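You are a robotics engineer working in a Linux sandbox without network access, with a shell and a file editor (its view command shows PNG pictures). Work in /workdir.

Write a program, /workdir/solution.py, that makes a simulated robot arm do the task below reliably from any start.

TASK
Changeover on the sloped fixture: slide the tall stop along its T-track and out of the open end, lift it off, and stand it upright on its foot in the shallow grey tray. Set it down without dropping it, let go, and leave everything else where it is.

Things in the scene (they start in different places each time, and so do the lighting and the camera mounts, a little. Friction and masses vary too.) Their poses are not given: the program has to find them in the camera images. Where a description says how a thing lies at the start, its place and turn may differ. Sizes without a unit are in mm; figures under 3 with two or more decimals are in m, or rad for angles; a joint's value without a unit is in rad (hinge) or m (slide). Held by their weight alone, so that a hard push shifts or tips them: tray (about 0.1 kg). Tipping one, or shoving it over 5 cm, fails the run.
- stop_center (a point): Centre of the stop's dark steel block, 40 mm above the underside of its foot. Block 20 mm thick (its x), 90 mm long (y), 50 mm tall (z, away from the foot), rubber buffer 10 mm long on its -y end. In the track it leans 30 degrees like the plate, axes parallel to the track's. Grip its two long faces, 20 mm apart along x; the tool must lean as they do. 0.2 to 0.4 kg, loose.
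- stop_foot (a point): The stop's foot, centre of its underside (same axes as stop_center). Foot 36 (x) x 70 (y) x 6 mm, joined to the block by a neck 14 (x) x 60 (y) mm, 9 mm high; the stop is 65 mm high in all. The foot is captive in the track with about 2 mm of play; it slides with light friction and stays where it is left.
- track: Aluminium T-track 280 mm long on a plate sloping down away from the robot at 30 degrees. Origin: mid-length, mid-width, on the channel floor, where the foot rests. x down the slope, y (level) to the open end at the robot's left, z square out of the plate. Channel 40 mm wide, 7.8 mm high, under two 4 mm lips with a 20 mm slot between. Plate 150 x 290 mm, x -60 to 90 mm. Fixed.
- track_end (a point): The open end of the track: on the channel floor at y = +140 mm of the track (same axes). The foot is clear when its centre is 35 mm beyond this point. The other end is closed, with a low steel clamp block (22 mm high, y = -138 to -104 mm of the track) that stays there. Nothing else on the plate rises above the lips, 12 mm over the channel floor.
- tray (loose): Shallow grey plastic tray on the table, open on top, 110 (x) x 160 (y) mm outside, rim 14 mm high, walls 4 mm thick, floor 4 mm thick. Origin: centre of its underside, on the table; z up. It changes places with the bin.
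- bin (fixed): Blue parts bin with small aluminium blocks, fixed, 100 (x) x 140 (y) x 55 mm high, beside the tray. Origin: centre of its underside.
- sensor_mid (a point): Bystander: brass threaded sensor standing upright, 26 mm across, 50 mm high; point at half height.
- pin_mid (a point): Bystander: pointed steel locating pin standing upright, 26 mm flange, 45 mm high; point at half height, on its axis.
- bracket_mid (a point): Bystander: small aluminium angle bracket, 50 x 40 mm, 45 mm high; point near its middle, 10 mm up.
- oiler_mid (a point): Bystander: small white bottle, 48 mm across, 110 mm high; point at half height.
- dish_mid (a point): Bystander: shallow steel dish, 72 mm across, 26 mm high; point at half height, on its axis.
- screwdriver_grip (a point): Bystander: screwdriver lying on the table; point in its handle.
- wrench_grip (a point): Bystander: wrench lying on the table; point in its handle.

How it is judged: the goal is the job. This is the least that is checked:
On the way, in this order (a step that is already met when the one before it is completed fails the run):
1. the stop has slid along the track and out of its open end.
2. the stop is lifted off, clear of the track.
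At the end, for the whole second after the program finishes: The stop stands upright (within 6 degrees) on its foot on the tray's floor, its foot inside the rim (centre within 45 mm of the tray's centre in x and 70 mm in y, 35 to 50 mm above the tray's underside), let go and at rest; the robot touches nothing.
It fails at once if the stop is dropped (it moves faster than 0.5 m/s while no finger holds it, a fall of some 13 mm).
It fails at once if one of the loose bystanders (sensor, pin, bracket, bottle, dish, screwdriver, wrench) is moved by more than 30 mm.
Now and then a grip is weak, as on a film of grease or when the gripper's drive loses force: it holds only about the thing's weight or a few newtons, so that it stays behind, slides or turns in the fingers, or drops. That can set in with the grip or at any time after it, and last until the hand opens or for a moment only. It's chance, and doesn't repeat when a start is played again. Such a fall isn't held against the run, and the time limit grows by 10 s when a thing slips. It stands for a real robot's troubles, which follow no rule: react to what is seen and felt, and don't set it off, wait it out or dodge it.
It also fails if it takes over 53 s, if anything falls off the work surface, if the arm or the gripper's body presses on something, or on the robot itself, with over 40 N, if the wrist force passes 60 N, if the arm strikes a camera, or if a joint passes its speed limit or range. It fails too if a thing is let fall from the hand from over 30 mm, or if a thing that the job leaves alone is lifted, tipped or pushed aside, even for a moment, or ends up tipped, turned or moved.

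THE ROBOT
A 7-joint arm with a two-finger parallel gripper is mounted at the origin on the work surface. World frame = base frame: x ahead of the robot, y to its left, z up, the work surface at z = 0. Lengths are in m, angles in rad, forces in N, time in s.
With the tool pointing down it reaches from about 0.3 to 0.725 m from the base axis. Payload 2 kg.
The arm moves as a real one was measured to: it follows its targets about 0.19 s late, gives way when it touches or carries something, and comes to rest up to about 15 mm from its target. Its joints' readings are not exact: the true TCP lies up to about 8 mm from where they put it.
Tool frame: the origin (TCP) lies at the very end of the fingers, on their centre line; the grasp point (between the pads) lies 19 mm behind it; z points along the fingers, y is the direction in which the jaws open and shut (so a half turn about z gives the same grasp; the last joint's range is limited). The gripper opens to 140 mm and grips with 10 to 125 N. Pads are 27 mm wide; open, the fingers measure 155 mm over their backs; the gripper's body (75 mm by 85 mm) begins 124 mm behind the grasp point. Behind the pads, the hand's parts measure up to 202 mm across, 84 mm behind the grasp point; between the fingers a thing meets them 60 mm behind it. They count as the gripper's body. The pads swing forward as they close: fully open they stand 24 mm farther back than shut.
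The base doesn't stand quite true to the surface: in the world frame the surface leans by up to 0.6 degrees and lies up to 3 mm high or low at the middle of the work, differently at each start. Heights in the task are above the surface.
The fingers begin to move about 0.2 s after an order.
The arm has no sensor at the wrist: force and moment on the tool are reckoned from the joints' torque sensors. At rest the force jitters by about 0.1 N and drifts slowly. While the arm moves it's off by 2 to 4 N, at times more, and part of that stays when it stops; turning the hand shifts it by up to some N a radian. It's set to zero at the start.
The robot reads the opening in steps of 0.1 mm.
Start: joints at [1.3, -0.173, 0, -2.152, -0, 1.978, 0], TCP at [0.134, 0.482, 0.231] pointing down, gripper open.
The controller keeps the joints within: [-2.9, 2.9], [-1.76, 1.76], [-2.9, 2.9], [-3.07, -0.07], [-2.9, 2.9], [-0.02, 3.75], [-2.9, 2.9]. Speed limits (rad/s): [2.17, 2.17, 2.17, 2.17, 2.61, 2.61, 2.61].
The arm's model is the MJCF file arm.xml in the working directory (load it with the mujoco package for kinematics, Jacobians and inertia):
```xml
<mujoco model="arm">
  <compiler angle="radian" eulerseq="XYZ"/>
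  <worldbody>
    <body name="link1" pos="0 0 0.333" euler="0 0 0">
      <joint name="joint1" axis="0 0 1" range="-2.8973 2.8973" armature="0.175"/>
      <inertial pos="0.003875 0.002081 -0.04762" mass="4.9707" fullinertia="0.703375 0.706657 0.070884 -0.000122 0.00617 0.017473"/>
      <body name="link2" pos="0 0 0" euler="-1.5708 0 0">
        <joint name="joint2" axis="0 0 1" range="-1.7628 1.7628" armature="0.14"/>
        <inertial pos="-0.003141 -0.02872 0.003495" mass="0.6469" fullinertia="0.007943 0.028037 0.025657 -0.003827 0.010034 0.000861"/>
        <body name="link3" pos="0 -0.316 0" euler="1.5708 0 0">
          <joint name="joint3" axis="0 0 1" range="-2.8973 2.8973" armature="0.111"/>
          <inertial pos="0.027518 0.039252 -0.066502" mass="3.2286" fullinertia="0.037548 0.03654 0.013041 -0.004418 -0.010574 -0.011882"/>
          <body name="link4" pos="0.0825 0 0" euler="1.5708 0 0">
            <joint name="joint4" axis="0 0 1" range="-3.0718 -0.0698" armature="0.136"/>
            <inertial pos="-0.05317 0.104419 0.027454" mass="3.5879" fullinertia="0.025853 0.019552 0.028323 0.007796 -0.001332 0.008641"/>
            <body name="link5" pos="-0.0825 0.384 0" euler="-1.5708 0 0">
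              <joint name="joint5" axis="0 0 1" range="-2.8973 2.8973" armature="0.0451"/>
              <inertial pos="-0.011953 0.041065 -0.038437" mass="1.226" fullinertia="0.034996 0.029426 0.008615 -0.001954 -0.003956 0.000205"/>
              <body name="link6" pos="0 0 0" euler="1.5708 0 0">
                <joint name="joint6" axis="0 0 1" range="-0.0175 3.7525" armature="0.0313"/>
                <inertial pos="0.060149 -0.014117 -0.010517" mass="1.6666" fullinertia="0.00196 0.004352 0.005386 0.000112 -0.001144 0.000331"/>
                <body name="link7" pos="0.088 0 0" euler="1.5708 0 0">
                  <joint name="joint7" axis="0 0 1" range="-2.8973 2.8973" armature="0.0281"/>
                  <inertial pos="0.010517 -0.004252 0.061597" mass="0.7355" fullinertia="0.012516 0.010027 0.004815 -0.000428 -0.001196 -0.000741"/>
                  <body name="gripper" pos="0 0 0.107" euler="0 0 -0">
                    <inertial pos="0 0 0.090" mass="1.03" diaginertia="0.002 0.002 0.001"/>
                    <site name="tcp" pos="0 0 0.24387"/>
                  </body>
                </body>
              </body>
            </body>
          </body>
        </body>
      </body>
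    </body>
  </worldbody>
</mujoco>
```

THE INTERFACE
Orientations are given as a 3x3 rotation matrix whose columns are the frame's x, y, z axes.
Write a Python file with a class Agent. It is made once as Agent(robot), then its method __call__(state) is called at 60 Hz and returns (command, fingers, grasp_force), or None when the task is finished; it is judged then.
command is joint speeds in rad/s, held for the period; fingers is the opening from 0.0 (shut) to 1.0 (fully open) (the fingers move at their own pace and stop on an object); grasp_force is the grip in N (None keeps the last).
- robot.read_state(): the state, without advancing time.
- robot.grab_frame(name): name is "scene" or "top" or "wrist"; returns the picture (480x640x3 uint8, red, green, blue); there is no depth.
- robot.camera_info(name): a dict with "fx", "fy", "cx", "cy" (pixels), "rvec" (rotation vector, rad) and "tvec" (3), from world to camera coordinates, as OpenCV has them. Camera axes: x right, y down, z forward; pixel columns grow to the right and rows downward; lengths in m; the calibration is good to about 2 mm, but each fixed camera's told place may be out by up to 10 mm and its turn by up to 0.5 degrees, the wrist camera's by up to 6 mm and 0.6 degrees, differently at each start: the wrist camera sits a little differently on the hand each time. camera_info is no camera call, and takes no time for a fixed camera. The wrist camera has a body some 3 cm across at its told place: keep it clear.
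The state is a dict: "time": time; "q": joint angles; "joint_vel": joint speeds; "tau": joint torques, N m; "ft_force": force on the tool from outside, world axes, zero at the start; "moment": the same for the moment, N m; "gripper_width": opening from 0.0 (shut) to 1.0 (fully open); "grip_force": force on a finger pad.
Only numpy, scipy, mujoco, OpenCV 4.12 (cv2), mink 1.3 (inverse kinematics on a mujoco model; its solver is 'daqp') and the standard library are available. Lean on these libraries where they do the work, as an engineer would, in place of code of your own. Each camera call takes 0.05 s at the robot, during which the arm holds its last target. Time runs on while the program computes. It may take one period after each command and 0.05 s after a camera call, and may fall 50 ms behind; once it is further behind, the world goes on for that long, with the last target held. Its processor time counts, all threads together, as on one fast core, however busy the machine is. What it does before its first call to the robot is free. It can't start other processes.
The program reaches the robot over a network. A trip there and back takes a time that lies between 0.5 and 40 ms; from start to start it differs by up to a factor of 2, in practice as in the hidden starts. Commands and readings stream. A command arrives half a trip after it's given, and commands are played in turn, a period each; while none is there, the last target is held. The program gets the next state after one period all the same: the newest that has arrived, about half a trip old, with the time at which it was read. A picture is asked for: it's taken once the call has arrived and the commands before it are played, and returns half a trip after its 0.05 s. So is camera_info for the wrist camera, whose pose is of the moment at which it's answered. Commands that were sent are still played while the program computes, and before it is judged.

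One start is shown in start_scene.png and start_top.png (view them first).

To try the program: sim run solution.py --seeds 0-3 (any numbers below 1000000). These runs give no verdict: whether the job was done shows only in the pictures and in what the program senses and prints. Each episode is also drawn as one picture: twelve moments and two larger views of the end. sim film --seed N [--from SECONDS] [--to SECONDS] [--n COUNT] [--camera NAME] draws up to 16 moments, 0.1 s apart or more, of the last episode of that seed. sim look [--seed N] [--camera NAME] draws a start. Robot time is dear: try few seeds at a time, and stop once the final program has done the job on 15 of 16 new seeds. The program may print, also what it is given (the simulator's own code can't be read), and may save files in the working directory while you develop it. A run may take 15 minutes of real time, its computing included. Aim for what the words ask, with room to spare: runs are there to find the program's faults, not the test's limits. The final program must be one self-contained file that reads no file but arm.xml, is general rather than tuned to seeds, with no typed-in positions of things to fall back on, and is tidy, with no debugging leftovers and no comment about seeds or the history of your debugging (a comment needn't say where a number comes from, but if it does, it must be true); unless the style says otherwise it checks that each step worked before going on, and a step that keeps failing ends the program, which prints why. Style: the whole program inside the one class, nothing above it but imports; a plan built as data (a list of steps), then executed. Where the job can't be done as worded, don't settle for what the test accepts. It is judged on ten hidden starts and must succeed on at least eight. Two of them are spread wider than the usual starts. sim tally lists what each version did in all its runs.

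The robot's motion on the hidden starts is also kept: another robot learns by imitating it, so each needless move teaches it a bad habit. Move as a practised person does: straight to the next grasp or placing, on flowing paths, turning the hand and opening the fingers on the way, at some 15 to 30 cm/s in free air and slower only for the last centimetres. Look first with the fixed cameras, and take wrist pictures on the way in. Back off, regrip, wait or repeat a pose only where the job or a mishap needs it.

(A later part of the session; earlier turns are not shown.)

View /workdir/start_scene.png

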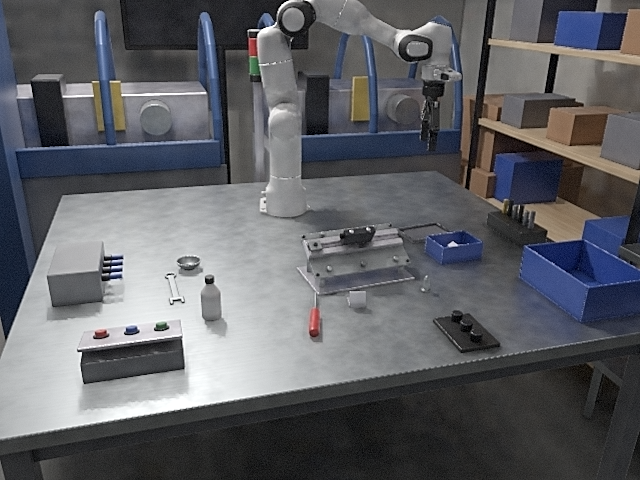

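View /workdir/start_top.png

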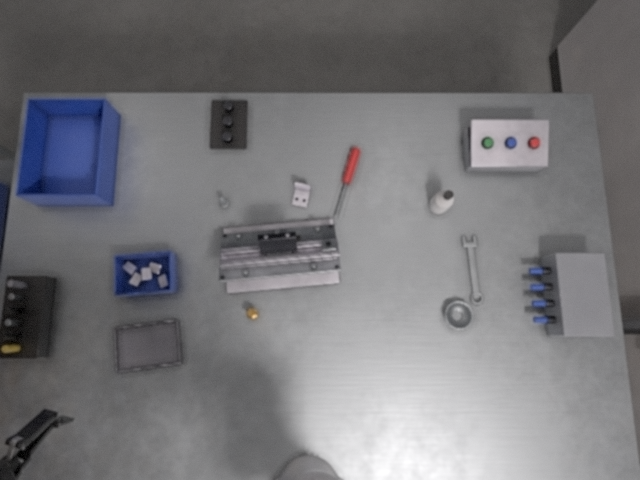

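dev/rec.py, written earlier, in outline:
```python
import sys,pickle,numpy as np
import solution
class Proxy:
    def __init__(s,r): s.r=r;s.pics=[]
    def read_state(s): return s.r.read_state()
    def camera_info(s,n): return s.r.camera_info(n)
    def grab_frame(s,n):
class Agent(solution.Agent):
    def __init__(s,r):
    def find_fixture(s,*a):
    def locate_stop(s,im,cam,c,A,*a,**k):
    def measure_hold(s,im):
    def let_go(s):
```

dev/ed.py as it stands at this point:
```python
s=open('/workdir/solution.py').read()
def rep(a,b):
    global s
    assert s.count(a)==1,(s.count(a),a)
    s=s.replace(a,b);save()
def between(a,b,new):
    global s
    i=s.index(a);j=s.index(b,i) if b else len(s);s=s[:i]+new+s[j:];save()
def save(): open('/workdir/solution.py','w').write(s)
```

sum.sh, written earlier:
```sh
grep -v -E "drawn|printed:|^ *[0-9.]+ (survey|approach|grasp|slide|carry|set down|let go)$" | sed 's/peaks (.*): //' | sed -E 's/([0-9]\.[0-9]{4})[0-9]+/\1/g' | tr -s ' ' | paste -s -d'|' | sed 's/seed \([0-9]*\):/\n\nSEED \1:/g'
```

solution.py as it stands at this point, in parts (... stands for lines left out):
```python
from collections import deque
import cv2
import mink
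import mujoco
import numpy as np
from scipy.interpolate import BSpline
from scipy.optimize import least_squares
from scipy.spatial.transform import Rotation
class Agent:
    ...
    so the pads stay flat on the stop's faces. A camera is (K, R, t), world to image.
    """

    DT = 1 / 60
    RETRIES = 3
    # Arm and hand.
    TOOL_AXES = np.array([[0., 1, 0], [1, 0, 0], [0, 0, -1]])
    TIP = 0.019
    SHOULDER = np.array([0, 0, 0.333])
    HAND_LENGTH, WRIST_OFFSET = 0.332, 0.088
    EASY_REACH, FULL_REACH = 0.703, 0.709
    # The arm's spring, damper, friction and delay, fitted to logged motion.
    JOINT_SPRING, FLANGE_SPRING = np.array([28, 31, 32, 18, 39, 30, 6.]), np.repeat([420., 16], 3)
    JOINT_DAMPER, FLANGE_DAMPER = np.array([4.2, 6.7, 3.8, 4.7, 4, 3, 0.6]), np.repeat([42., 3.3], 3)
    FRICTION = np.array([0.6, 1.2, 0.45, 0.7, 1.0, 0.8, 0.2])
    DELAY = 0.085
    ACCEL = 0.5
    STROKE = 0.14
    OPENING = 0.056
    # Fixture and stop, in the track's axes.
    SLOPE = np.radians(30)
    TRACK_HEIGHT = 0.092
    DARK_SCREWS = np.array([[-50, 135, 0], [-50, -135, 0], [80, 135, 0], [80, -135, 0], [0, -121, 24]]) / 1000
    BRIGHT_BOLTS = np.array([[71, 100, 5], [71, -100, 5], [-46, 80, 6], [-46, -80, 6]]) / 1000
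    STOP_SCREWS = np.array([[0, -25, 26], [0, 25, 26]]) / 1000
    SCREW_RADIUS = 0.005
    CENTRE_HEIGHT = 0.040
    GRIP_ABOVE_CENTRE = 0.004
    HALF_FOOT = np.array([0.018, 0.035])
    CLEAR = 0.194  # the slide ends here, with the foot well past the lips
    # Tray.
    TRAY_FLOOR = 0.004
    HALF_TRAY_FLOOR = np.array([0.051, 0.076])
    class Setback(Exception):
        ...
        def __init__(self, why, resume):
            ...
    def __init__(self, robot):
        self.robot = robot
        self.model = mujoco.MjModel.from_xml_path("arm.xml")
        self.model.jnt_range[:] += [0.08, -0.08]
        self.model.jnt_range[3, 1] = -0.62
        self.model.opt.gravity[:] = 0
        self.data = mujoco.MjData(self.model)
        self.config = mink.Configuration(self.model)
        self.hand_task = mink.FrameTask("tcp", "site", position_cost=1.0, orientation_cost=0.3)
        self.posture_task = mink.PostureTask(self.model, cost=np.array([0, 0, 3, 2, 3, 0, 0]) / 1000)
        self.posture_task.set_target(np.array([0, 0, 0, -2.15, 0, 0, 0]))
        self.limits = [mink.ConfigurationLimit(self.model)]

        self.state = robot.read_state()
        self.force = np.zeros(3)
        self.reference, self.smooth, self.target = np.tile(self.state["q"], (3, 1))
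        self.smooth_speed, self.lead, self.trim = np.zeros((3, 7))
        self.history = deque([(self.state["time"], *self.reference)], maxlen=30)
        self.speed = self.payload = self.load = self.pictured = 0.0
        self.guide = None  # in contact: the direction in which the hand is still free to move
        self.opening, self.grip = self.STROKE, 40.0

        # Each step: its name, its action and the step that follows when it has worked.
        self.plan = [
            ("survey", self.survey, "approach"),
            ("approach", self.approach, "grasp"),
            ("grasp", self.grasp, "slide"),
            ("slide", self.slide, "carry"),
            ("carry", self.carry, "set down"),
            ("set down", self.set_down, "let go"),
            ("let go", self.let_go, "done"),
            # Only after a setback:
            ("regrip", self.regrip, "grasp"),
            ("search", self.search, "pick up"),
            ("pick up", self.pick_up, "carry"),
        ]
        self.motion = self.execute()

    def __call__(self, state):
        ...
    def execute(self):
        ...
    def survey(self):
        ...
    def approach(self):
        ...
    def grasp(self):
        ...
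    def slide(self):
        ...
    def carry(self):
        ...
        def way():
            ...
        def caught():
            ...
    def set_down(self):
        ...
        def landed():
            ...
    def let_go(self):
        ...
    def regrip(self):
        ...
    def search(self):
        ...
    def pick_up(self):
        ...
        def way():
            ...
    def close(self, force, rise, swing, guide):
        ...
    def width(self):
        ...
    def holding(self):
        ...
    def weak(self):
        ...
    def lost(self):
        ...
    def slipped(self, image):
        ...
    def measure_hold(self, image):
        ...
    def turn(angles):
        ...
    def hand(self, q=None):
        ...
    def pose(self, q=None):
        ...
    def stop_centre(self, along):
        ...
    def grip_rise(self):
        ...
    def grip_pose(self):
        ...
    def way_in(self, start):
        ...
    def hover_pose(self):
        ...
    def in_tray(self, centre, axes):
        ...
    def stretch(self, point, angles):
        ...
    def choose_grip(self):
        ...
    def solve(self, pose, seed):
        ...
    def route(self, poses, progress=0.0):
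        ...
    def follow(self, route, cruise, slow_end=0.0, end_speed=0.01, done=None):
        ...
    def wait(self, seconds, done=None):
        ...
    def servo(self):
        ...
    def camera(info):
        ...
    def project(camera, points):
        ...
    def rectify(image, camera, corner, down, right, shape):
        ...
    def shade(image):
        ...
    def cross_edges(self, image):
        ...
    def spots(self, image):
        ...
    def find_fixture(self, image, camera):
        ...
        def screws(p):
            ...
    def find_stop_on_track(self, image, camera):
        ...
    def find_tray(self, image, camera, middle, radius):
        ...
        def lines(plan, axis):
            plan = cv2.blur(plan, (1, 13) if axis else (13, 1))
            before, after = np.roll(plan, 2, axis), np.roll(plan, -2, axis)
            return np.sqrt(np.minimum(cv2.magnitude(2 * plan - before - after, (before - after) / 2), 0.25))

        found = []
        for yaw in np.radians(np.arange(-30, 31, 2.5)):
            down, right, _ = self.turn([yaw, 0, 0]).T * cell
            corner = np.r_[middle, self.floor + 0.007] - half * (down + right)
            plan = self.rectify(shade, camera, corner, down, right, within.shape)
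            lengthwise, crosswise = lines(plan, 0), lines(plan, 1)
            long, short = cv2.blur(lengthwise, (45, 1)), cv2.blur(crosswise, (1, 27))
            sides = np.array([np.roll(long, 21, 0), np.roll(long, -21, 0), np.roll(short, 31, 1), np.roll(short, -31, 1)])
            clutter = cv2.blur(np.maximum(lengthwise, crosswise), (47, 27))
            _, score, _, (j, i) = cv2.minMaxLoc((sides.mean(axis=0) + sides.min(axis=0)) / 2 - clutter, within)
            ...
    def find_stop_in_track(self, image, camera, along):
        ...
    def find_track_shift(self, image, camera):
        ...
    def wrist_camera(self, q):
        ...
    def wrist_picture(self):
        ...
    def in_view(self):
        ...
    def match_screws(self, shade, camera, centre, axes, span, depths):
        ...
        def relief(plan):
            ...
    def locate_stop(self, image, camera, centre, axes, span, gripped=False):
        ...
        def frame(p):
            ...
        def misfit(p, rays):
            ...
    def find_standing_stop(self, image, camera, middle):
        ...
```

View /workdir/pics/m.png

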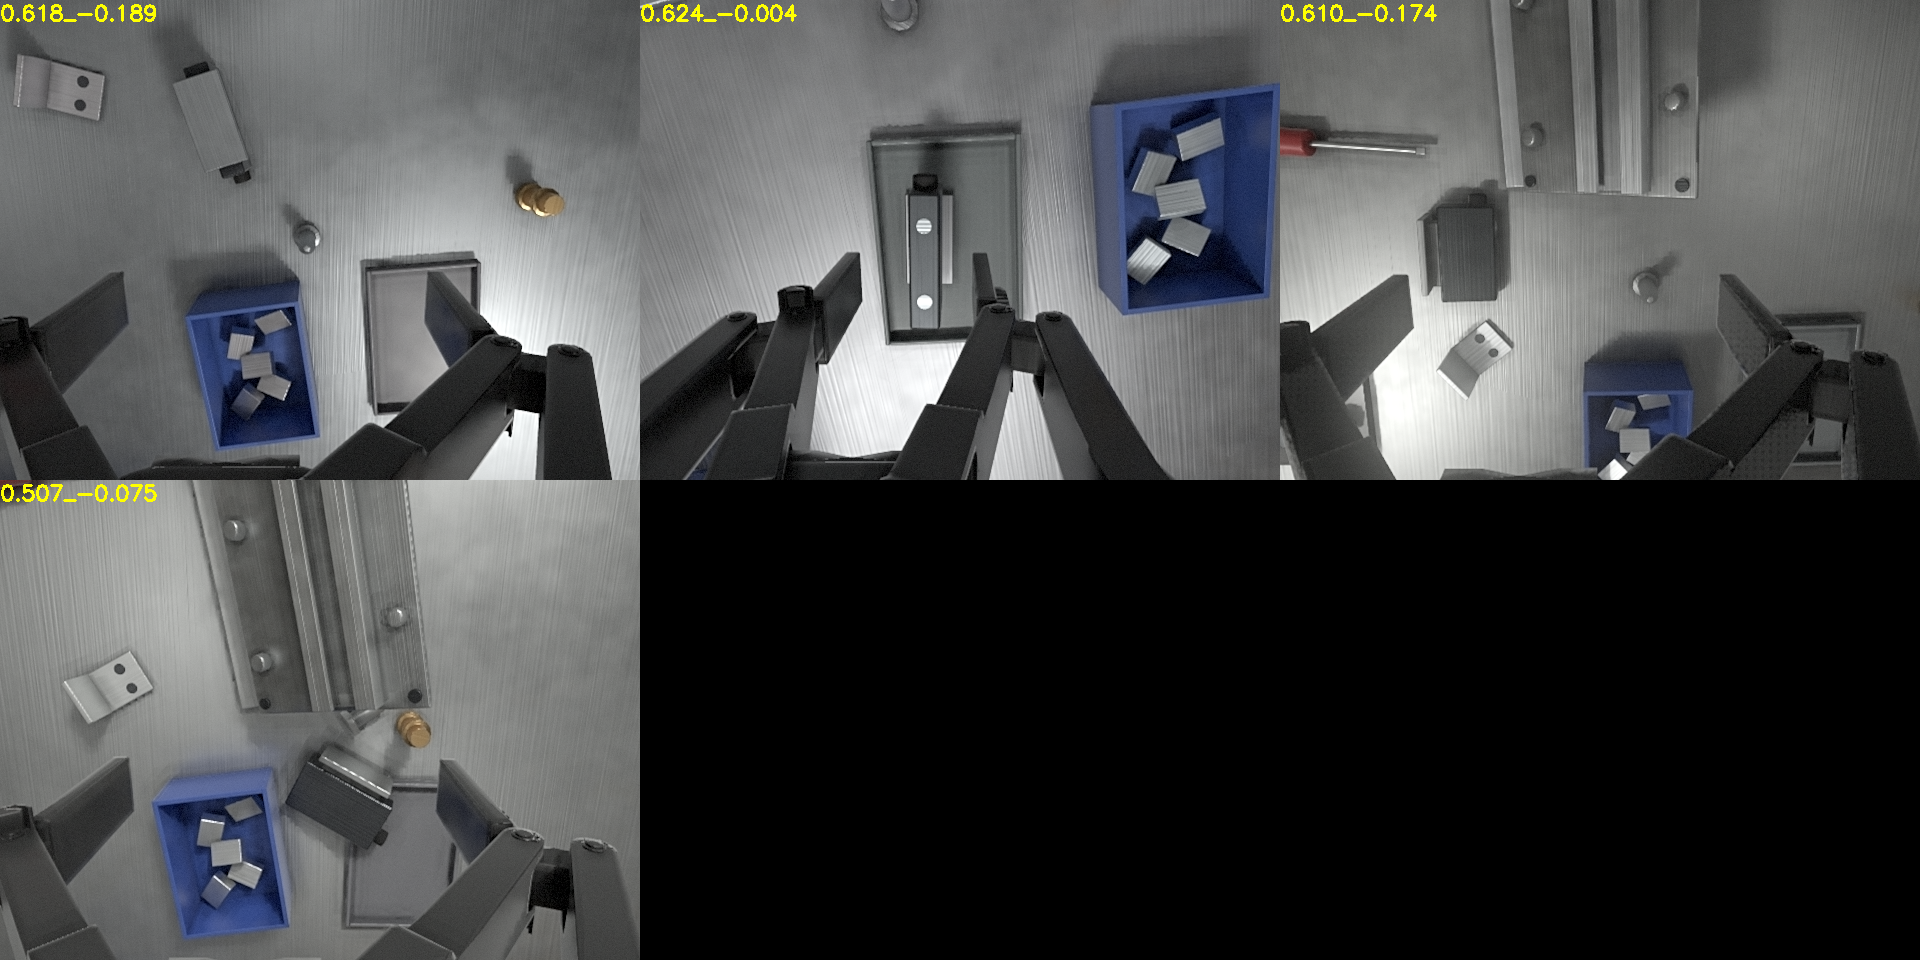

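```bash
cd /workdir; cat > dev/part.py <<'E'
import sys;sys.path.insert(0,'/workdir/dev')
import rec,numpy as np
class Agent(rec.Agent):
    """Test only: ends the slide too early, and loosens the fingers for an instant during the carry."""
    t0=None;n=0
    def slide(s):
        if s.n==0: s.along+=.024
        s.n+=1
        yield from super().slide()
    def __call__(s,st):
        o=super().__call__(st)
        if o is None: return o
        if s.t0 is None and s.payload>0 and s.hand()[0][2]>.175: s.t0=st['time']
        if s.t0 and s.t0<st['time']<s.t0+.06: return o[0],.0215/.14,o[2]
        return o
E
sim run dev/part.py --seeds 52-54 | bash dev/sum.sh
cat > dev/wide.py <<'E'
import sys,pickle,io,contextlib,numpy as np
sys.path.insert(0,'.');np.set_printoptions(precision=2,suppress=True,linewidth=200)
import solution
class R:
    def __init__(s,d): s.d=d;s.st=dict(d['st'])
    def read_state(s): return s.st
    def camera_info(s,n): return s.d[n+'_i']
    def grab_frame(s,n): return s.d[n]
class A(solution.Agent):
    def locate_stop(s,im,cam,c,A,*a,**k): s.vis.append(s.in_view());return c,A
    def find_track_shift(s,*a): return 0,0
    def slipped(s,*a): return False
    def find_fixture(s,*a): return np.r_[s.P[:2],.092],s.P[2]
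    def find_stop_on_track(s,*a): return s.P[3]
    def find_tray(s,*a): return s.P[4:].copy()
rng=np.random.default_rng(0);d=pickle.load(open('data/fix000.pkl','rb'));n=0
while n<40:
    P=rng.uniform([.37,-.27,-.3,-.06,.27,.15,-.25],[.7,.12,.3,.05,.68,.5,.25])
    if np.hypot(*P[4:6])>.73 or np.hypot(P[0]-.14*np.sin(P[2]),P[1]+.14)>.73 or P[5]<P[1]+.26+max(0,.1*np.sin(P[2])):continue
    n+=1;r=R(d);a=A(r);a.P=P;a.vis=[];T=r.st['q'].copy();V=[];Q=[];w=1;cl=[];fl=[];H=[];o_=io.StringIO();pr=None
    with contextlib.redirect_stdout(o_):
      while 1:
        o=a(r.st)
        if o is None:break
        st=dict(r.st);st['time']+=1/60;st['q']=a.smooth.copy();Q.append(st['q']);V.append(a.smooth_speed)
        w=np.clip(o[1],max(w-.025,1/7),w+.025);st['gripper_width']=w;st['grip_force']=o[2]*(w<.143)
        p,ax=a.hand(st['q'])
        if w<.15 and p[2]<.048: st['ft_force']=np.array([0,0,20.])
        r.st=st;c=a.wrist_camera(st['q']);e=(-c[1].T@c[2]-a.origin)@a.track
        cl.append(np.linalg.norm(np.maximum(abs(e-[.015,0,-.04])-[.075,.145,.052],0)))
        if w<.15:H.append((p-a.origin)@a.track)
    V=np.array(V);Q=np.array(Q);H=np.array(H);sl=H[(H[:,1]<.19)&(np.arange(len(H))<np.argmax(H[:,1]>.19))]
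    print(P,'T%.1f'%r.st['time'],np.degrees([a.SLOPE-a.lean,a.swing]).round(),'v%.2f'%abs(V).max(),'lim %.2f'%min((Q-a.model.jnt_range[:,0]).min(),(a.model.jnt_range[:,1]-Q).min()),'cam %.0f'%(min(cl)*1e3),'dev',np.ptp(sl[:,[0,2]],axis=0)*1e3,a.vis[:2],o_.getvalue()[:30].strip())
E
python dev/wide.py
```

```text


SEED 52: ran (13.0 s, 0.17 s of it while the program computed)| {'wrist_N': 27.06, 'joint_speed': 0.44}| see [ 6. 3. -3.]| see [-1. 2. -2.]| At 7.0 s, in 'carry': the foot is still under the lips.| grip [0. 0.] touch 12| see [ 1. 0. -4.]| The stop stands in the tray.| log 0.529_-0.131|

SEED 53: ran (12.42 s, 0.16 s of it while the program computed)| {'wrist_N': 22.79, 'joint_speed': 0.55}| see [ 9. -3. 8.]| see [ 1. 0. -1.]| At 6.8 s, in 'carry': the foot is still under the lips.| grip [ 2.5 -10. ] touch 8| see [ 2. 1. -6.]| The stop stands in the tray.| log 0.602_-0.063|

SEED 54: ran (13.58 s, 0.13 s of it while the program computed)| {'wrist_N': 25.51, 'joint_speed': 0.36}| see [ 3. -9. -1.]| see [-1. 3. -2.]| At 7.2 s, in 'carry': the foot is still under the lips.| grip [ 0.5 -10. ] touch 17| see [ 4. 0. -10.]| The stop stands in the tray.| log 0.585_-0.137|3 run
[ 0.61 -0.06  0.26  0.03  0.27  0.45 -0.23] T12.3 [ 1. -8.] v0.80 lim 0.23 cam 247 dev [0.48 0.32] [True, True] At 9.2 s, in 'set down': the t
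[ 0.61 -0.2   0.22 -0.    0.39  0.3  -0.24] T12.6 [  0. -14.] v0.85 lim 0.23 cam 251 dev [0.82 0.47] [True, True] At 9.5 s, in 'set down': the t
[ 0.41 -0.01  0.09  0.01  0.43  0.5   0.24] T11.3 [0. 0.] v0.87 lim 0.83 cam 237 dev [0.7  0.29] [True, True] At 8.1 s, in 'set down': the t
[ 0.6  -0.02  0.11 -0.02  0.33  0.4   0.01] T12.4 [3. 1.] v0.91 lim 0.22 cam 236 dev [0.69 0.3 ] [True, True] At 9.2 s, in 'set down': the t
[ 0.47 -0.08  0.23  0.04  0.42  0.35 -0.09] T11.0 [0. 0.] v0.88 lim 0.75 cam 217 dev [0.48 0.29] [True, True] At 7.9 s, in 'set down': the t
[ 0.57 -0.14 -0.07  0.04  0.36  0.37 -0.21] T12.3 [0. 0.] v0.85 lim 0.25 cam 237 dev [0.4  0.32] [True, True] At 9.2 s, in 'set down': the t
[ 0.56 -0.15  0.1  -0.04  0.66  0.28 -0.2 ] T12.3 [ 0. -2.] v0.79 lim 0.24 cam 220 dev [1.1  0.59] [True, True] At 9.1 s, in 'set down': the t
[0.51 0.02 0.13 0.04 0.32 0.41 0.21] T11.2 [0. 0.] v0.84 lim 0.51 cam 202 dev [0.44 0.29] [True, True] At 8.1 s, in 'set down': the t
[ 0.69 -0.26  0.22  0.05  0.66  0.2   0.24] T12.0 [  1. -35.] v0.65 lim 0.21 cam 249 dev [0.4 0.3] [True, True] At 8.9 s, in 'set down': the t
[ 0.55 -0.1   0.26 -0.06  0.57  0.37 -0.24] T12.4 [0. 0.] v0.91 lim 0.28 cam 237 dev [1.22 0.65] [True, True] At 9.2 s, in 'set down': the t
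[ 0.61 -0.26  0.15 -0.    0.65  0.17  0.17] T12.3 [  0. -19.] v0.69 lim 0.22 cam 253 dev [0.81 0.48] [True, True] At 9.1 s, in 'set down': the t
[ 0.39 -0.14 -0.04  0.05  0.5   0.24 -0.13] T10.9 [0. 0.] v0.80 lim 0.79 cam 165 dev [0.5  0.29] [True, True] At 7.7 s, in 'set down': the t
[ 0.66 -0.18 -0.23 -0.03  0.51  0.34  0.15] T13.2 [19.  9.] v0.76 lim 0.19 cam 215 dev [0.71 0.35] [True, True] At 10.1 s, in 'set down': the
[ 0.55 -0.16 -0.05  0.03  0.53  0.49 -0.07] T12.5 [0. 0.] v0.83 lim 0.27 cam 237 dev [0.44 0.3 ] [True, True] At 9.4 s, in 'set down': the t
[ 0.55 -0.04  0.21 -0.04  0.44  0.47 -0.23] T12.3 [0. 0.] v0.85 lim 0.28 cam 237 dev [0.95 0.39] [True, True] At 9.2 s, in 'set down': the t
[ 0.64 -0.11  0.2  -0.06  0.42  0.18  0.08] T12.8 [  3. -26.] v1.14 lim 0.21 cam 231 dev [0.96 0.38] [True, True] At 9.7 s, in 'set down': the t
[ 0.51 -0.08  0.29  0.03  0.4   0.24  0.18] T11.2 [0. 0.] v1.08 lim 0.48 cam 120 dev [0.54 0.32] [True, True] At 8.0 s, in 'set down': the t
[ 0.66 -0.07 -0.09  0.05  0.4   0.21  0.19] T16.3 [12. 35.] v1.14 lim 0.18 cam 155 dev [0.46 0.33] [True, True] At 9.0 s, in 'set down': the t
[ 0.42 -0.01  0.13 -0.04  0.43  0.47  0.03] T11.6 [0. 0.] v0.86 lim 0.83 cam 237 dev [1.04 0.4 ] [True, True] At 8.5 s, in 'set down': the t
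[ 0.56 -0.19  0.02 -0.    0.31  0.49  0.04] T13.4 [ 0. -3.] v0.79 lim 0.24 cam 241 dev [0.74 0.36] [True, True] At 10.3 s, in 'set down': the
[ 0.43 -0.04  0.06  0.05  0.3   0.32  0.12] T10.9 [0. 0.] v0.84 lim 0.40 cam 164 dev [0.48 0.28] [True, True] At 7.8 s, in 'set down': the t
[ 0.43 -0.12 -0.26  0.02  0.31  0.29  0.19] T11.8 [0. 0.] v0.72 lim 0.33 cam 190 dev [0.61 0.26] [True, True] At 8.7 s, in 'set down': the t
[ 0.66 -0.02 -0.   -0.04  0.55  0.26  0.11] T12.4 [14.  9.] v1.14 lim 0.19 cam 58 dev [0.82 0.42] [True, True] At 9.2 s, in 'set down': the t
[ 0.52 -0.07  0.17 -0.05  0.51  0.22  0.15] T12.0 [0. 0.] v1.11 lim 0.38 cam 68 dev [1.   0.41] [True, True] At 8.8 s, in 'set down': the t
[ 0.57 -0.01  0.25 -0.05  0.61  0.28 -0.09] T11.7 [0. 0.] v1.11 lim 0.25 cam 81 dev [1.11 0.54] [True, True] At 8.6 s, in 'set down': the t
[ 0.55 -0.23 -0.06 -0.06  0.58  0.45 -0.18] T13.6 [ 1. -9.] v0.75 lim 0.24 cam 248 dev [1.15 0.56] [True, True] At 10.4 s, in 'set down': the
[0.6  0.05 0.29 0.03 0.44 0.49 0.24] T11.3 [ 3. -1.] v0.85 lim 0.23 cam 238 dev [0.41 0.3 ] [True, True] At 8.1 s, in 'set down': the t
[ 0.62 -0.05 -0.24 -0.02  0.3   0.32 -0.04] T16.0 [ 2. 31.] v1.14 lim 0.07 cam 169 dev [0.68 0.32] [True, True] At 11.5 s, in 'set down': the
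[ 0.51 -0.04 -0.23  0.04  0.55  0.44  0.2 ] T11.5 [0. 0.] v0.82 lim 0.46 cam 237 dev [0.52 0.27] [True, True] At 8.3 s, in 'set down': the t
[ 0.56 -0.25  0.13  0.    0.61  0.34  0.16] T12.7 [ 0. -5.] v0.76 lim 0.24 cam 244 dev [0.88 0.54] [True, True] At 9.5 s, in 'set down': the t
[ 0.7  -0.13 -0.2  -0.02  0.58  0.3   0.04] T12.7 [20. 15.] v0.83 lim 0.19 cam 170 dev [0.61 0.32] [True, True] At 9.5 s, in 'set down': the t
[ 0.41  0.01 -0.13 -0.04  0.62  0.35 -0.01] T11.3 [0. 0.] v0.77 lim 0.79 cam 165 dev [1.05 0.51] [True, True] At 8.1 s, in 'set down': the t
[ 0.67 -0.24  0.12 -0.02  0.34  0.39 -0.07] T13.7 [  4. -35.] v0.62 lim 0.20 cam 248 dev [0.74 0.28] [True, True] At 10.5 s, in 'set down': the
[ 0.63 -0.05 -0.17  0.    0.27  0.4   0.11] T13.4 [ 5. 35.] v1.04 lim 0.08 cam 156 dev [0.69 0.43] [True, True] At 10.2 s, in 'set down': the
[ 0.58 -0.03 -0.26 -0.03  0.51  0.29  0.25] T12.3 [ 1. 18.] v1.14 lim 0.22 cam 32 dev [0.89 0.41] [True, True] At 9.1 s, in 'set down': the t
[ 0.67 -0.21  0.05  0.02  0.33  0.26  0.11] T13.0 [ 11. -35.] v0.67 lim 0.18 cam 246 dev [0.49 0.26] [True, True] At 9.9 s, in 'set down': the t
[ 0.67 -0.14 -0.16  0.03  0.51  0.32 -0.12] T12.4 [16. 13.] v0.92 lim 0.19 cam 208 dev [0.41 0.34] [True, True] At 9.2 s, in 'set down': the t
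[ 0.39 -0.26  0.05 -0.04  0.67  0.19 -0.02] T12.7 [0. 0.] v0.78 lim 0.78 cam 237 dev [1.08 0.54] [True, True] At 9.6 s, in 'set down': the t
[ 0.5  -0.18  0.15  0.01  0.57  0.18 -0.07] T11.6 [0. 0.] v0.83 lim 0.51 cam 137 dev [0.64 0.27] [True, True] At 8.4 s, in 'set down': the t
[ 0.54 -0.1  -0.28 -0.04  0.66  0.21  0.18] T12.1 [0. 3.] v1.12 lim 0.23 cam 102 dev [1.04 0.54] [True, True] At 8.9 s, in 'set down': the t
```

```bash
cd /workdir; cat > dev/wide2.py <<'E'
exec(open('dev/wide.py').read().split('rng=')[0])
d=pickle.load(open('data/fix000.pkl','rb'))
for cost,tg in (([0,0,3,2,3,0,0],-2.15),([0,0,3,1.5,3,0,0],-3.),([0,0,4,1.5,2,0,0],-3.),([0,0,6,1.5,2,0,0],-3.)):
  print(cost,tg)
  for P in ([.66,-.07,-.09,.05,.4,.21,.19],[.62,-.05,-.24,-.02,.3,.32,-.04],[.63,-.05,-.17,0,.27,.4,.11],[.609,.007,-.14,-.04,.38,.426,-.05],[.657,-.011,-.164,.045,.637,.257,.05],[.67,-.21,.05,.02,.33,.26,.11],[.64,-.11,.2,-.06,.42,.18,.08],[.52,-.1,.1,0,.32,.3,0]):
    r=R(d);a=A(r);a.posture_task.set_cost(np.array(cost)/1e3);a.posture_task.set_target(np.array([0,0,0,tg,0,0,0]));a.P=np.array(P);a.vis=[];Q=[];w=1;cl=[];H=[];z=0
    with contextlib.redirect_stdout(io.StringIO()):
      while 1:
        o=a(r.st)
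        if o is None:break
        st=dict(r.st);st['time']+=1/60;st['q']=a.smooth.copy()
        w=np.clip(o[1],max(w-.025,1/7),w+.025);st['gripper_width']=w;st['grip_force']=o[2]*(w<.143)
        p,ax=a.hand(st['q'])
        if w<.15 and p[2]<.058 and a.payload: z+=.3;st['ft_force']=np.array([0,0,z])
        if z and a.payload: st['q']=Q[-1]
        Q.append(st['q']);r.st=st;c=a.wrist_camera(st['q']);e=(-c[1].T@c[2]-a.origin)@a.track
        cl.append(np.linalg.norm(np.maximum(abs(e-[.015,0,-.04])-[.075,.145,.052],0)))
    Q=np.array(Q);print('  T%.1f'%r.st['time'],round(np.degrees(a.swing)),'travel',abs(np.diff(Q,axis=0)).sum(0),'end',Q[-1],'q4max %.2f cam %.0f'%(Q[:,3].max(),min(cl)*1e3))
E
python dev/wide2.py
```

```text
[0, 0, 3, 2, 3, 0, 0] -2.15
  T9.6 35 travel [2.6  2.68 1.04 3.29 1.17 1.73 2.92] end [ 0.23 -0.16 -0.1  -2.52  0.75  2.18 -2.13] q4max -0.80 cam 155
  T11.5 30 travel [4.77 2.83 2.6  3.66 0.72 2.71 2.16] end [ 1.1  -0.52 -0.5  -2.88  0.43  2.71 -1.28] q4max -0.84 cam 172
  T11.1 35 travel [4.1  3.09 1.89 3.58 2.26 2.08 3.3 ] end [ 1.31 -0.38 -0.51 -2.77  0.77  2.74 -1.56] q4max -0.82 cam 156
  T10.2 26 travel [3.22 2.58 1.16 3.16 1.22 2.38 2.42] end [ 0.78 -0.05 -0.03 -2.43  0.66  2.62 -1.31] q4max -0.84 cam 183
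  T8.8 35 travel [2.12 2.12 0.65 2.47 0.73 1.65 2.33] end [-0.12  0.45  0.31 -1.77  0.59  2.18 -1.81] q4max -0.80 cam 37
  T10.4 -35 travel [2.02 2.32 0.69 3.02 0.52 1.43 2.98] end [ 1.    0.12 -0.05 -2.14 -0.39  1.76 -0.55] q4max -0.80 cam 246
  T10.2 -26 travel [1.78 2.45 0.67 3.11 0.64 1.76 3.19] end [ 0.66  0.03 -0.02 -2.23 -0.41  1.97 -0.79] q4max -0.83 cam 253
  T9.4 0 travel [2.21 2.1  0.12 2.79 0.35 2.31 2.75] end [ 0.75 -0.24  0.   -2.51  0.    2.27 -0.82] q4max -1.05 cam 237
[0, 0, 3, 1.5, 3, 0, 0] -3.0
  T9.6 35 travel [2.62 2.68 1.06 3.29 1.17 1.73 2.92] end [ 0.24 -0.16 -0.1  -2.52  0.75  2.18 -2.13] q4max -0.80 cam 155
  T11.5 30 travel [4.77 2.83 2.61 3.66 0.68 2.71 2.13] end [ 1.11 -0.53 -0.51 -2.88  0.42  2.72 -1.27] q4max -0.84 cam 172
  T11.5 35 travel [5.29 2.86 3.09 3.6  0.96 2.84 2.  ] end [ 1.54 -0.45 -0.76 -2.8   0.56  2.81 -1.42] q4max -0.81 cam 156
  T10.2 26 travel [3.24 2.58 1.19 3.16 1.21 2.38 2.41] end [ 0.78 -0.05 -0.04 -2.43  0.65  2.62 -1.31] q4max -0.84 cam 183
  T8.8 35 travel [2.13 2.12 0.66 2.47 0.73 1.66 2.32] end [-0.12  0.45  0.32 -1.77  0.58  2.18 -1.81] q4max -0.80 cam 37
  T10.4 -35 travel [2.03 2.32 0.7  3.03 0.52 1.44 2.98] end [ 1.    0.12 -0.05 -2.14 -0.39  1.76 -0.55] q4max -0.80 cam 246
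  T10.2 -26 travel [1.79 2.45 0.68 3.11 0.64 1.77 3.19] end [ 0.67  0.03 -0.02 -2.23 -0.41  1.97 -0.79] q4max -0.83 cam 253
  T9.4 0 travel [2.21 2.1  0.12 2.79 0.35 2.31 2.75] end [ 0.75 -0.24  0.   -2.51  0.    2.27 -0.82] q4max -1.05 cam 237
[0, 0, 4, 1.5, 2, 0, 0] -3.0
  T9.7 35 travel [2.17 2.66 0.33 3.31 1.14 1.78 2.9 ] end [ 0.16 -0.16 -0.02 -2.52  0.76  2.17 -2.14] q4max -0.79 cam 155
  T10.9 30 travel [2.95 3.12 0.49 3.64 1.9  2.25 3.05] end [ 0.76 -0.46 -0.12 -2.85  0.75  2.61 -1.5 ] q4max -0.83 cam 172
  T10.9 35 travel [3.07 2.94 0.47 3.55 1.99 2.15 3.11] end [ 0.9  -0.31 -0.09 -2.74  1.01  2.62 -1.72] q4max -0.81 cam 156
  T10.2 26 travel [2.72 2.58 0.36 3.19 1.33 2.37 2.52] end [ 0.76 -0.05 -0.01 -2.43  0.67  2.62 -1.32] q4max -0.83 cam 183
  T8.9 35 travel [1.98 2.07 0.24 2.47 0.81 1.59 2.48] end [ 0.07  0.44  0.09 -1.76  0.69  2.14 -1.87] q4max -0.79 cam 36
  T10.4 -35 travel [2.13 2.3  0.25 3.04 0.75 1.45 2.9 ] end [ 0.97  0.12 -0.01 -2.14 -0.4   1.76 -0.55] q4max -0.79 cam 246
  T10.2 -26 travel [1.83 2.44 0.24 3.12 0.75 1.78 3.12] end [ 0.65  0.03 -0.01 -2.23 -0.41  1.97 -0.79] q4max -0.83 cam 253
  T9.4 0 travel [2.26 2.1  0.05 2.79 0.38 2.32 2.73] end [ 0.75 -0.24  0.   -2.51  0.    2.27 -0.82] q4max -1.05 cam 237
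[0, 0, 6, 1.5, 2, 0, 0] -3.0
  T9.7 35 travel [2.12 2.66 0.16 3.32 1.13 1.79 2.89] end [ 0.14 -0.16 -0.01 -2.52  0.77  2.17 -2.14] q4max -0.79 cam 155
  T10.9 30 travel [2.87 3.1  0.22 3.63 1.86 2.27 3.02] end [ 0.7  -0.45 -0.05 -2.84  0.8   2.6  -1.54] q4max -0.83 cam 172
  T10.9 35 travel [2.94 2.93 0.21 3.55 1.96 2.18 3.09] end [ 0.85 -0.31 -0.04 -2.74  1.03  2.61 -1.74] q4max -0.80 cam 156
  T10.2 26 travel [2.67 2.58 0.17 3.19 1.35 2.37 2.54] end [ 0.75 -0.05 -0.01 -2.43  0.67  2.62 -1.32] q4max -0.83 cam 183
  T8.9 35 travel [1.96 2.06 0.12 2.47 0.87 1.59 2.5 ] end [ 0.12  0.43  0.04 -1.75  0.72  2.13 -1.88] q4max -0.78 cam 36
  T10.4 -35 travel [2.19 2.3  0.12 3.05 0.84 1.46 2.87] end [ 0.96  0.12 -0.01 -2.13 -0.4   1.76 -0.55] q4max -0.79 cam 246
  T10.2 -26 travel [1.87 2.44 0.12 3.12 0.78 1.79 3.1 ] end [ 0.65  0.03 -0.   -2.23 -0.41  1.97 -0.79] q4max -0.82 cam 253
  T9.4 0 travel [2.27 2.1  0.02 2.79 0.39 2.32 2.72] end [ 0.75 -0.24  0.   -2.51 -0.    2.27 -0.82] q4max -1.05 cam 237
```

```bash
cd /workdir; python - <<'E'
import sys,re;sys.path.insert(0,'dev')
import ed
from ed import *
rep("np.array([0, 0, 3, 2, 3, 0, 0]) / 1000","np.array([0, 0, 6, 1.5, 2, 0, 0]) / 1000")
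rep("[0, 0, 0, -2.15, 0, 0, 0]))","[0, 0, 0, -3.0, 0, 0, 0]))  # elbow up and bent")
rep("        self.model.jnt_range[3, 1] = -0.62\n","        self.model.jnt_range[3, 1] = -0.62  # short of the straight elbow\n")
rep("    TIP = 0.019\n","    TIP = 0.019  # grasp point to TCP\n")
rep("= 0.332, 0.088\n","= 0.332, 0.088  # grasp point to joint 7, and joint 7 to the wrist\n")
rep("= 0.703, 0.709\n","= 0.703, 0.709  # shoulder to wrist; 0.719 with the elbow straight\n")
rep("    TRACK_HEIGHT = 0.092\n","    TRACK_HEIGHT = 0.092  # of its origin above the table\n")
rep("[0, 25, 26]]) / 1000\n","[0, 25, 26]]) / 1000  # from the stop's centre\n")
ed.s=ed.s.replace("find_stop_on_track","find_stop_from_above");save()
rep("            sides = np.array([np.roll(long, 21, 0), np.roll(long, -21, 0), np.roll(short, 31, 1), np.roll(short, -31, 1)])\n","            sides = np.array([np.roll(long, 21, 0), np.roll(long, -21, 0),\n                              np.roll(short, 31, 1), np.roll(short, -31, 1)])\n")
E
sed -i 's/find_stop_on_track/find_stop_from_above/' dev/wide.py; sed -n 300,480p solution.py; awk 'length>120{print FILENAME": "FNR}' solution.py
sed -i 's/s.t0+.06/s.t0+.075/;s/s.along+=.024/pass/;s/>.175/>.15/' dev/part.py; sim run dev/part.py --seeds 55-57 | bash dev/sum.sh
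```

```text

    # ---------------------------------------------------------------- the hold

    def close(self, force, rise, swing, guide):
        """Shuts the fingers and notes how the stop lies in them; returns whether they hold it."""
        yield from self.wait(0.05)
        self.opening, self.grip, self.guide, self.firm = 0.0, force, guide, force
        yield from self.wait(1.2, lambda: self.holding() and not self.weak())
        turn = self.turn([0, 0, -swing])
        self.held = turn @ [0, 0, -rise], turn  # the stop's centre and axes in the hand's frame
        self.as_gripped = self.cross_edges(self.wrist_picture()[0])
        return self.holding()

    def width(self):
        return self.state["gripper_width"] * self.STROKE

    def holding(self):
        return 0.014 < self.width() < 0.032

    def weak(self):
        return self.state["grip_force"] < 0.8 * self.firm

    def lost(self):
        """Whether the stop has left the fingers. While it has not, a fading grip is squeezed harder."""
        if self.weak():
            self.grip = 125.0
        self.firm = max(self.firm, min(self.state["grip_force"], self.grip))
        return not self.holding()

    def slipped(self, image):
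        """Whether the stop's near end has moved in the wrist picture since it was gripped."""
        u, v = self.project(self.mount, self.held[0] + self.held[1] @ self.STOP_SCREWS[0]).astype(int)
        window = self.cross_edges(image)[v - 150:v + 80, u - 30:u + 30]
        match = cv2.matchTemplate(window, self.as_gripped[v - 60:v + 20, u - 20:u + 20], cv2.TM_CCOEFF_NORMED)
        in_place = match[90 - 6:90 + 7].max()
        return in_place < 0.25 or match.max() > in_place + 0.1

    def measure_hold(self, image):
        """Finds how the stop lies in the fingers after a slip."""
        offset, turn = self.held
        seen = self.locate_stop(image, self.mount, offset, turn, (0.01, 0.045), gripped=True)
        if seen:
            self.held = seen[0] * [0, 1, 1], self.turn([0, 0, np.arctan2(seen[1][2, 1], seen[1][1, 1])])

    # ---------------------------------------------------------------- geometry

    @staticmethod
    def turn(angles):
        return Rotation.from_euler("ZYX", angles).as_matrix()

    def hand(self, q=None):
        """Grasp point and hand axes at joints q (by default the measured ones)."""
        self.data.qpos[:] = self.state["q"] if q is None else q
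        mujoco.mj_kinematics(self.model, self.data)
        axes = self.data.site_xmat[0].reshape(3, 3) @ self.TOOL_AXES
        return self.data.site_xpos[0] + self.TIP * axes[:, 2], axes

    def pose(self, q=None):
        point, axes = self.hand(q)
        return np.r_[point, Rotation.from_matrix(axes).as_euler("ZYX")]

    def stop_centre(self, along):
        return self.origin + self.track @ [0, along, self.CENTRE_HEIGHT]

    def grip_rise(self):
        """A swung or less leaning hand has a finger corner nearer the lips, so it grips higher."""
        return self.GRIP_ABOVE_CENTRE + 0.025 * (self.SLOPE - self.lean) + 0.004 * abs(self.swing)

    def grip_pose(self):
        return np.r_[self.stop_centre(self.along) + self.grip_rise() * self.track[:, 2], self.yaw, self.lean, self.swing]

    def way_in(self, start):
        goal, side = self.grip_pose(), -0.4 * np.tan(self.swing)
        above = goal + np.r_[self.track @ [0, 0.065 * side, 0.065], 0, 0, 0]
        high = goal + np.r_[self.track @ [-0.01, 0.025 + 0.135 * side, 0.135], 0, 0, 0]
        return [start, (start + high) / 2, high, above, goal]

    def hover_pose(self):
        """The hand pose that holds the stop upright just above the middle of the tray."""
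        offset, turn = self.held
        axes = self.turn([self.tray[2], 0, 0]) @ turn.T
        centre = np.r_[self.tray[:2], self.floor + self.CENTRE_HEIGHT + 0.017]
        return np.r_[centre - axes @ offset, Rotation.from_matrix(axes).as_euler("ZYX")]

    def in_tray(self, centre, axes):
        """Whether an upright stop has its whole foot inside the rim."""
        tray = self.turn([self.tray[2], 0, 0])[:2, :2]
        extent = abs((centre[:2] - self.tray[:2]) @ tray) + abs(tray.T @ axes[:2, :2]) @ self.HALF_FOOT
        return bool((extent < self.HALF_TRAY_FLOOR - 0.004).all())

    def stretch(self, point, angles):
        """Least distance from shoulder to wrist with the hand at `point`, for each row of angles."""
        arm = point - self.SHOULDER
        axial = self.turn(angles)[..., 2] @ arm
        return np.hypot(axial + self.HAND_LENGTH, np.sqrt(arm @ arm - axial ** 2) - self.WRIST_OFFSET)

    def choose_grip(self):
        """Square to the plate if the whole slide is in reach; else swung, and last of all leaning less."""
        short, swing = (grid.ravel() for grid in np.meshgrid(np.arange(0, 20, 0.5), np.arange(-35, 36, 1.0)))
        angles = np.c_[np.full(short.size, self.yaw), self.SLOPE - np.radians(short), np.radians(swing)]
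        stretch = np.maximum(*(self.stretch(self.stop_centre(y) + self.GRIP_ABOVE_CENTRE * self.track[:, 2], angles)
                               for y in (self.along, self.CLEAR)))
        cost = ((swing / 15) ** 2 + (short / 2) ** 2
                + (np.maximum(stretch - self.EASY_REACH, 0) / 0.003) ** 2 + 1e5 * np.maximum(stretch - self.FULL_REACH, 0))
        self.lean, self.swing = angles[cost.argmin(), 1:]

    # ---------------------------------------------------------------- motion

    def solve(self, pose, seed):
        """Joints for a hand pose; the lean gives way where the pose is out of reach."""
        angles = pose[3:] - np.outer(np.linspace(0, 0.7, 71), [0, 1, 0])
        stretch = np.minimum.accumulate(self.stretch(pose[:3], angles))
        lean = np.interp(-self.FULL_REACH, -stretch, angles[:, 1])
        axes = self.turn([pose[3], lean, pose[5]])
        self.hand_task.set_target(mink.SE3.from_rotation_and_translation(
            mink.SO3.from_matrix(axes @ self.TOOL_AXES), pose[:3] - self.TIP * axes[:, 2]))
        self.config.update(seed)
        for _ in range(30):
            step = mink.solve_ik(self.config, [self.hand_task, self.posture_task], 1.0, "daqp",
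                                 damping=1e-5, limits=self.limits)
            size = np.abs(step).max()
            self.config.integrate_inplace(step, 0.4 / max(size, 0.4))
            if size < 5e-3:
                break
        return self.config.q.copy()

    def route(self, poses, progress=0.0):
        """Joint path: the B-spline over these poses, from `progress` on, joined to the reference."""
        joints = [self.reference]
        for pose in poses:
            joints.append(self.solve(pose, joints[-1]))
        degree = min(3, len(poses) - 1)
        knots = np.r_[[0] * degree, np.linspace(0, 1, len(poses) - degree + 1), [1] * degree]
        share = np.linspace(0, 1, 150)
        progress = progress + (1 - progress) * share
        path = BSpline(knots, np.array(joints[1:]), degree)(progress)
        fade = np.clip(1 - share / 0.7, 0, 1)
        return progress, path + np.outer(fade ** 2 * (3 - 2 * fade), self.reference - path[0])

    def follow(self, route, cruise, slow_end=0.0, end_speed=0.01, done=None):
        """Runs along a route to its end or until `done()`; returns the progress made.

        Meanwhile `self.left` is the distance still to go.
        """
        progress, path = route
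        travel = np.linalg.norm(np.diff([self.hand(q)[0] for q in path], axis=0), axis=1)
        left = travel.sum() - np.r_[0, np.cumsum(travel)]
        steps = np.maximum(travel, 0.22 * np.abs(np.diff(path, axis=0)).max(axis=1)) + 1e-9
        length = np.r_[0, np.cumsum(steps)]
        bend = np.abs(np.gradient(np.gradient(path, length, axis=0), length, axis=0)).max(axis=1)
        limit = np.minimum(cruise, np.sqrt(2.5 / (bend + 1e-6)))
        limit[left < slow_end] = np.minimum(limit[left < slow_end], 0.07)
        limit[-1] = end_speed
        braking = np.minimum.accumulate((limit ** 2 + 2 * self.ACCEL * length)[::-1])[::-1] - 2 * self.ACCEL * length
        at, self.left = 0.0, left[0]
        while at < length[-1] and not (done and done()):
            self.speed = min(self.speed + self.ACCEL * self.DT, np.sqrt(np.interp(at, length, braking)))
            at = min(at + self.speed * self.DT, length[-1])
            self.reference = np.array([np.interp(at, length, joint) for joint in path.T])
            self.left = np.interp(at, length, left)
            yield
        return np.interp(at, length, progress)

    def wait(self, seconds, done=None):
        self.speed = 0.0
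        end = self.state["time"] + seconds
        while self.state["time"] < end and not (done and done()):
            yield

    def servo(self):
        """Joint speeds that make the soft arm follow the reference: inverse model plus integral trim."""
        accel = 18 ** 2 * (self.reference - self.smooth) - 2 * 18 * self.smooth_speed
        self.smooth_speed = self.smooth_speed + accel * self.DT
        self.smooth = self.smooth + self.smooth_speed * self.DT
        self.load += 0.1 * (self.payload - self.load)
        now = self.robot.read_state()["time"]
        self.history.append((now, *self.smooth))
        times, *joints = np.array(self.history).T
        self.expected = np.array([np.interp(self.state["time"] - self.DELAY, times, joint) for joint in joints])

        self.data.qpos[:], self.data.qvel[:], self.data.qacc[:] = self.smooth, self.smooth_speed, accel
solution.py: 369
solution.py: 403


SEED 55: ran (12.65 s, 0.12 s of it while the program computed)| {'wrist_N': 5.26, 'joint_speed': 0.34}| see [ 18. -14. 15.]| see [-1. 2. -1.]| At 5.4 s, in 'slide': the grip is weak.| see [ 2. 41. -1.]| see [ 2. -1. -12.]| HOLD [ 0. -0.0006 -0.016 ] 2.2990| grip [0. 0.] touch 2| see [ 2. -3. 2.]| The stop stands in the tray.| log 0.475_-0.115|

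SEED 56: ran (12.85 s, 0.16 s of it while the program computed)| {'wrist_N': 7.51, 'joint_speed': 0.37}| see [-4. -5. 2.]| see [ 0. 1. -3.]| see [ -1. -0. -14.]| HOLD [-0. -0.0004 -0.0179] 1.9695| grip [0. 0.] touch -3| see [-0. -3. 2.]| The stop stands in the tray.| log 0.502_-0.207|

SEED 57: ran (11.95 s, 0.11 s of it while the program computed)| {'wrist_N': 10.3, 'joint_speed': 0.55}| see [ 3. -15. 7.]| see [ 1. 1. -1.]| grip [5. 7.] touch 9| see [ 1. -3. -5.]| The stop stands in the tray.| log 0.593_-0.058|3 run
```

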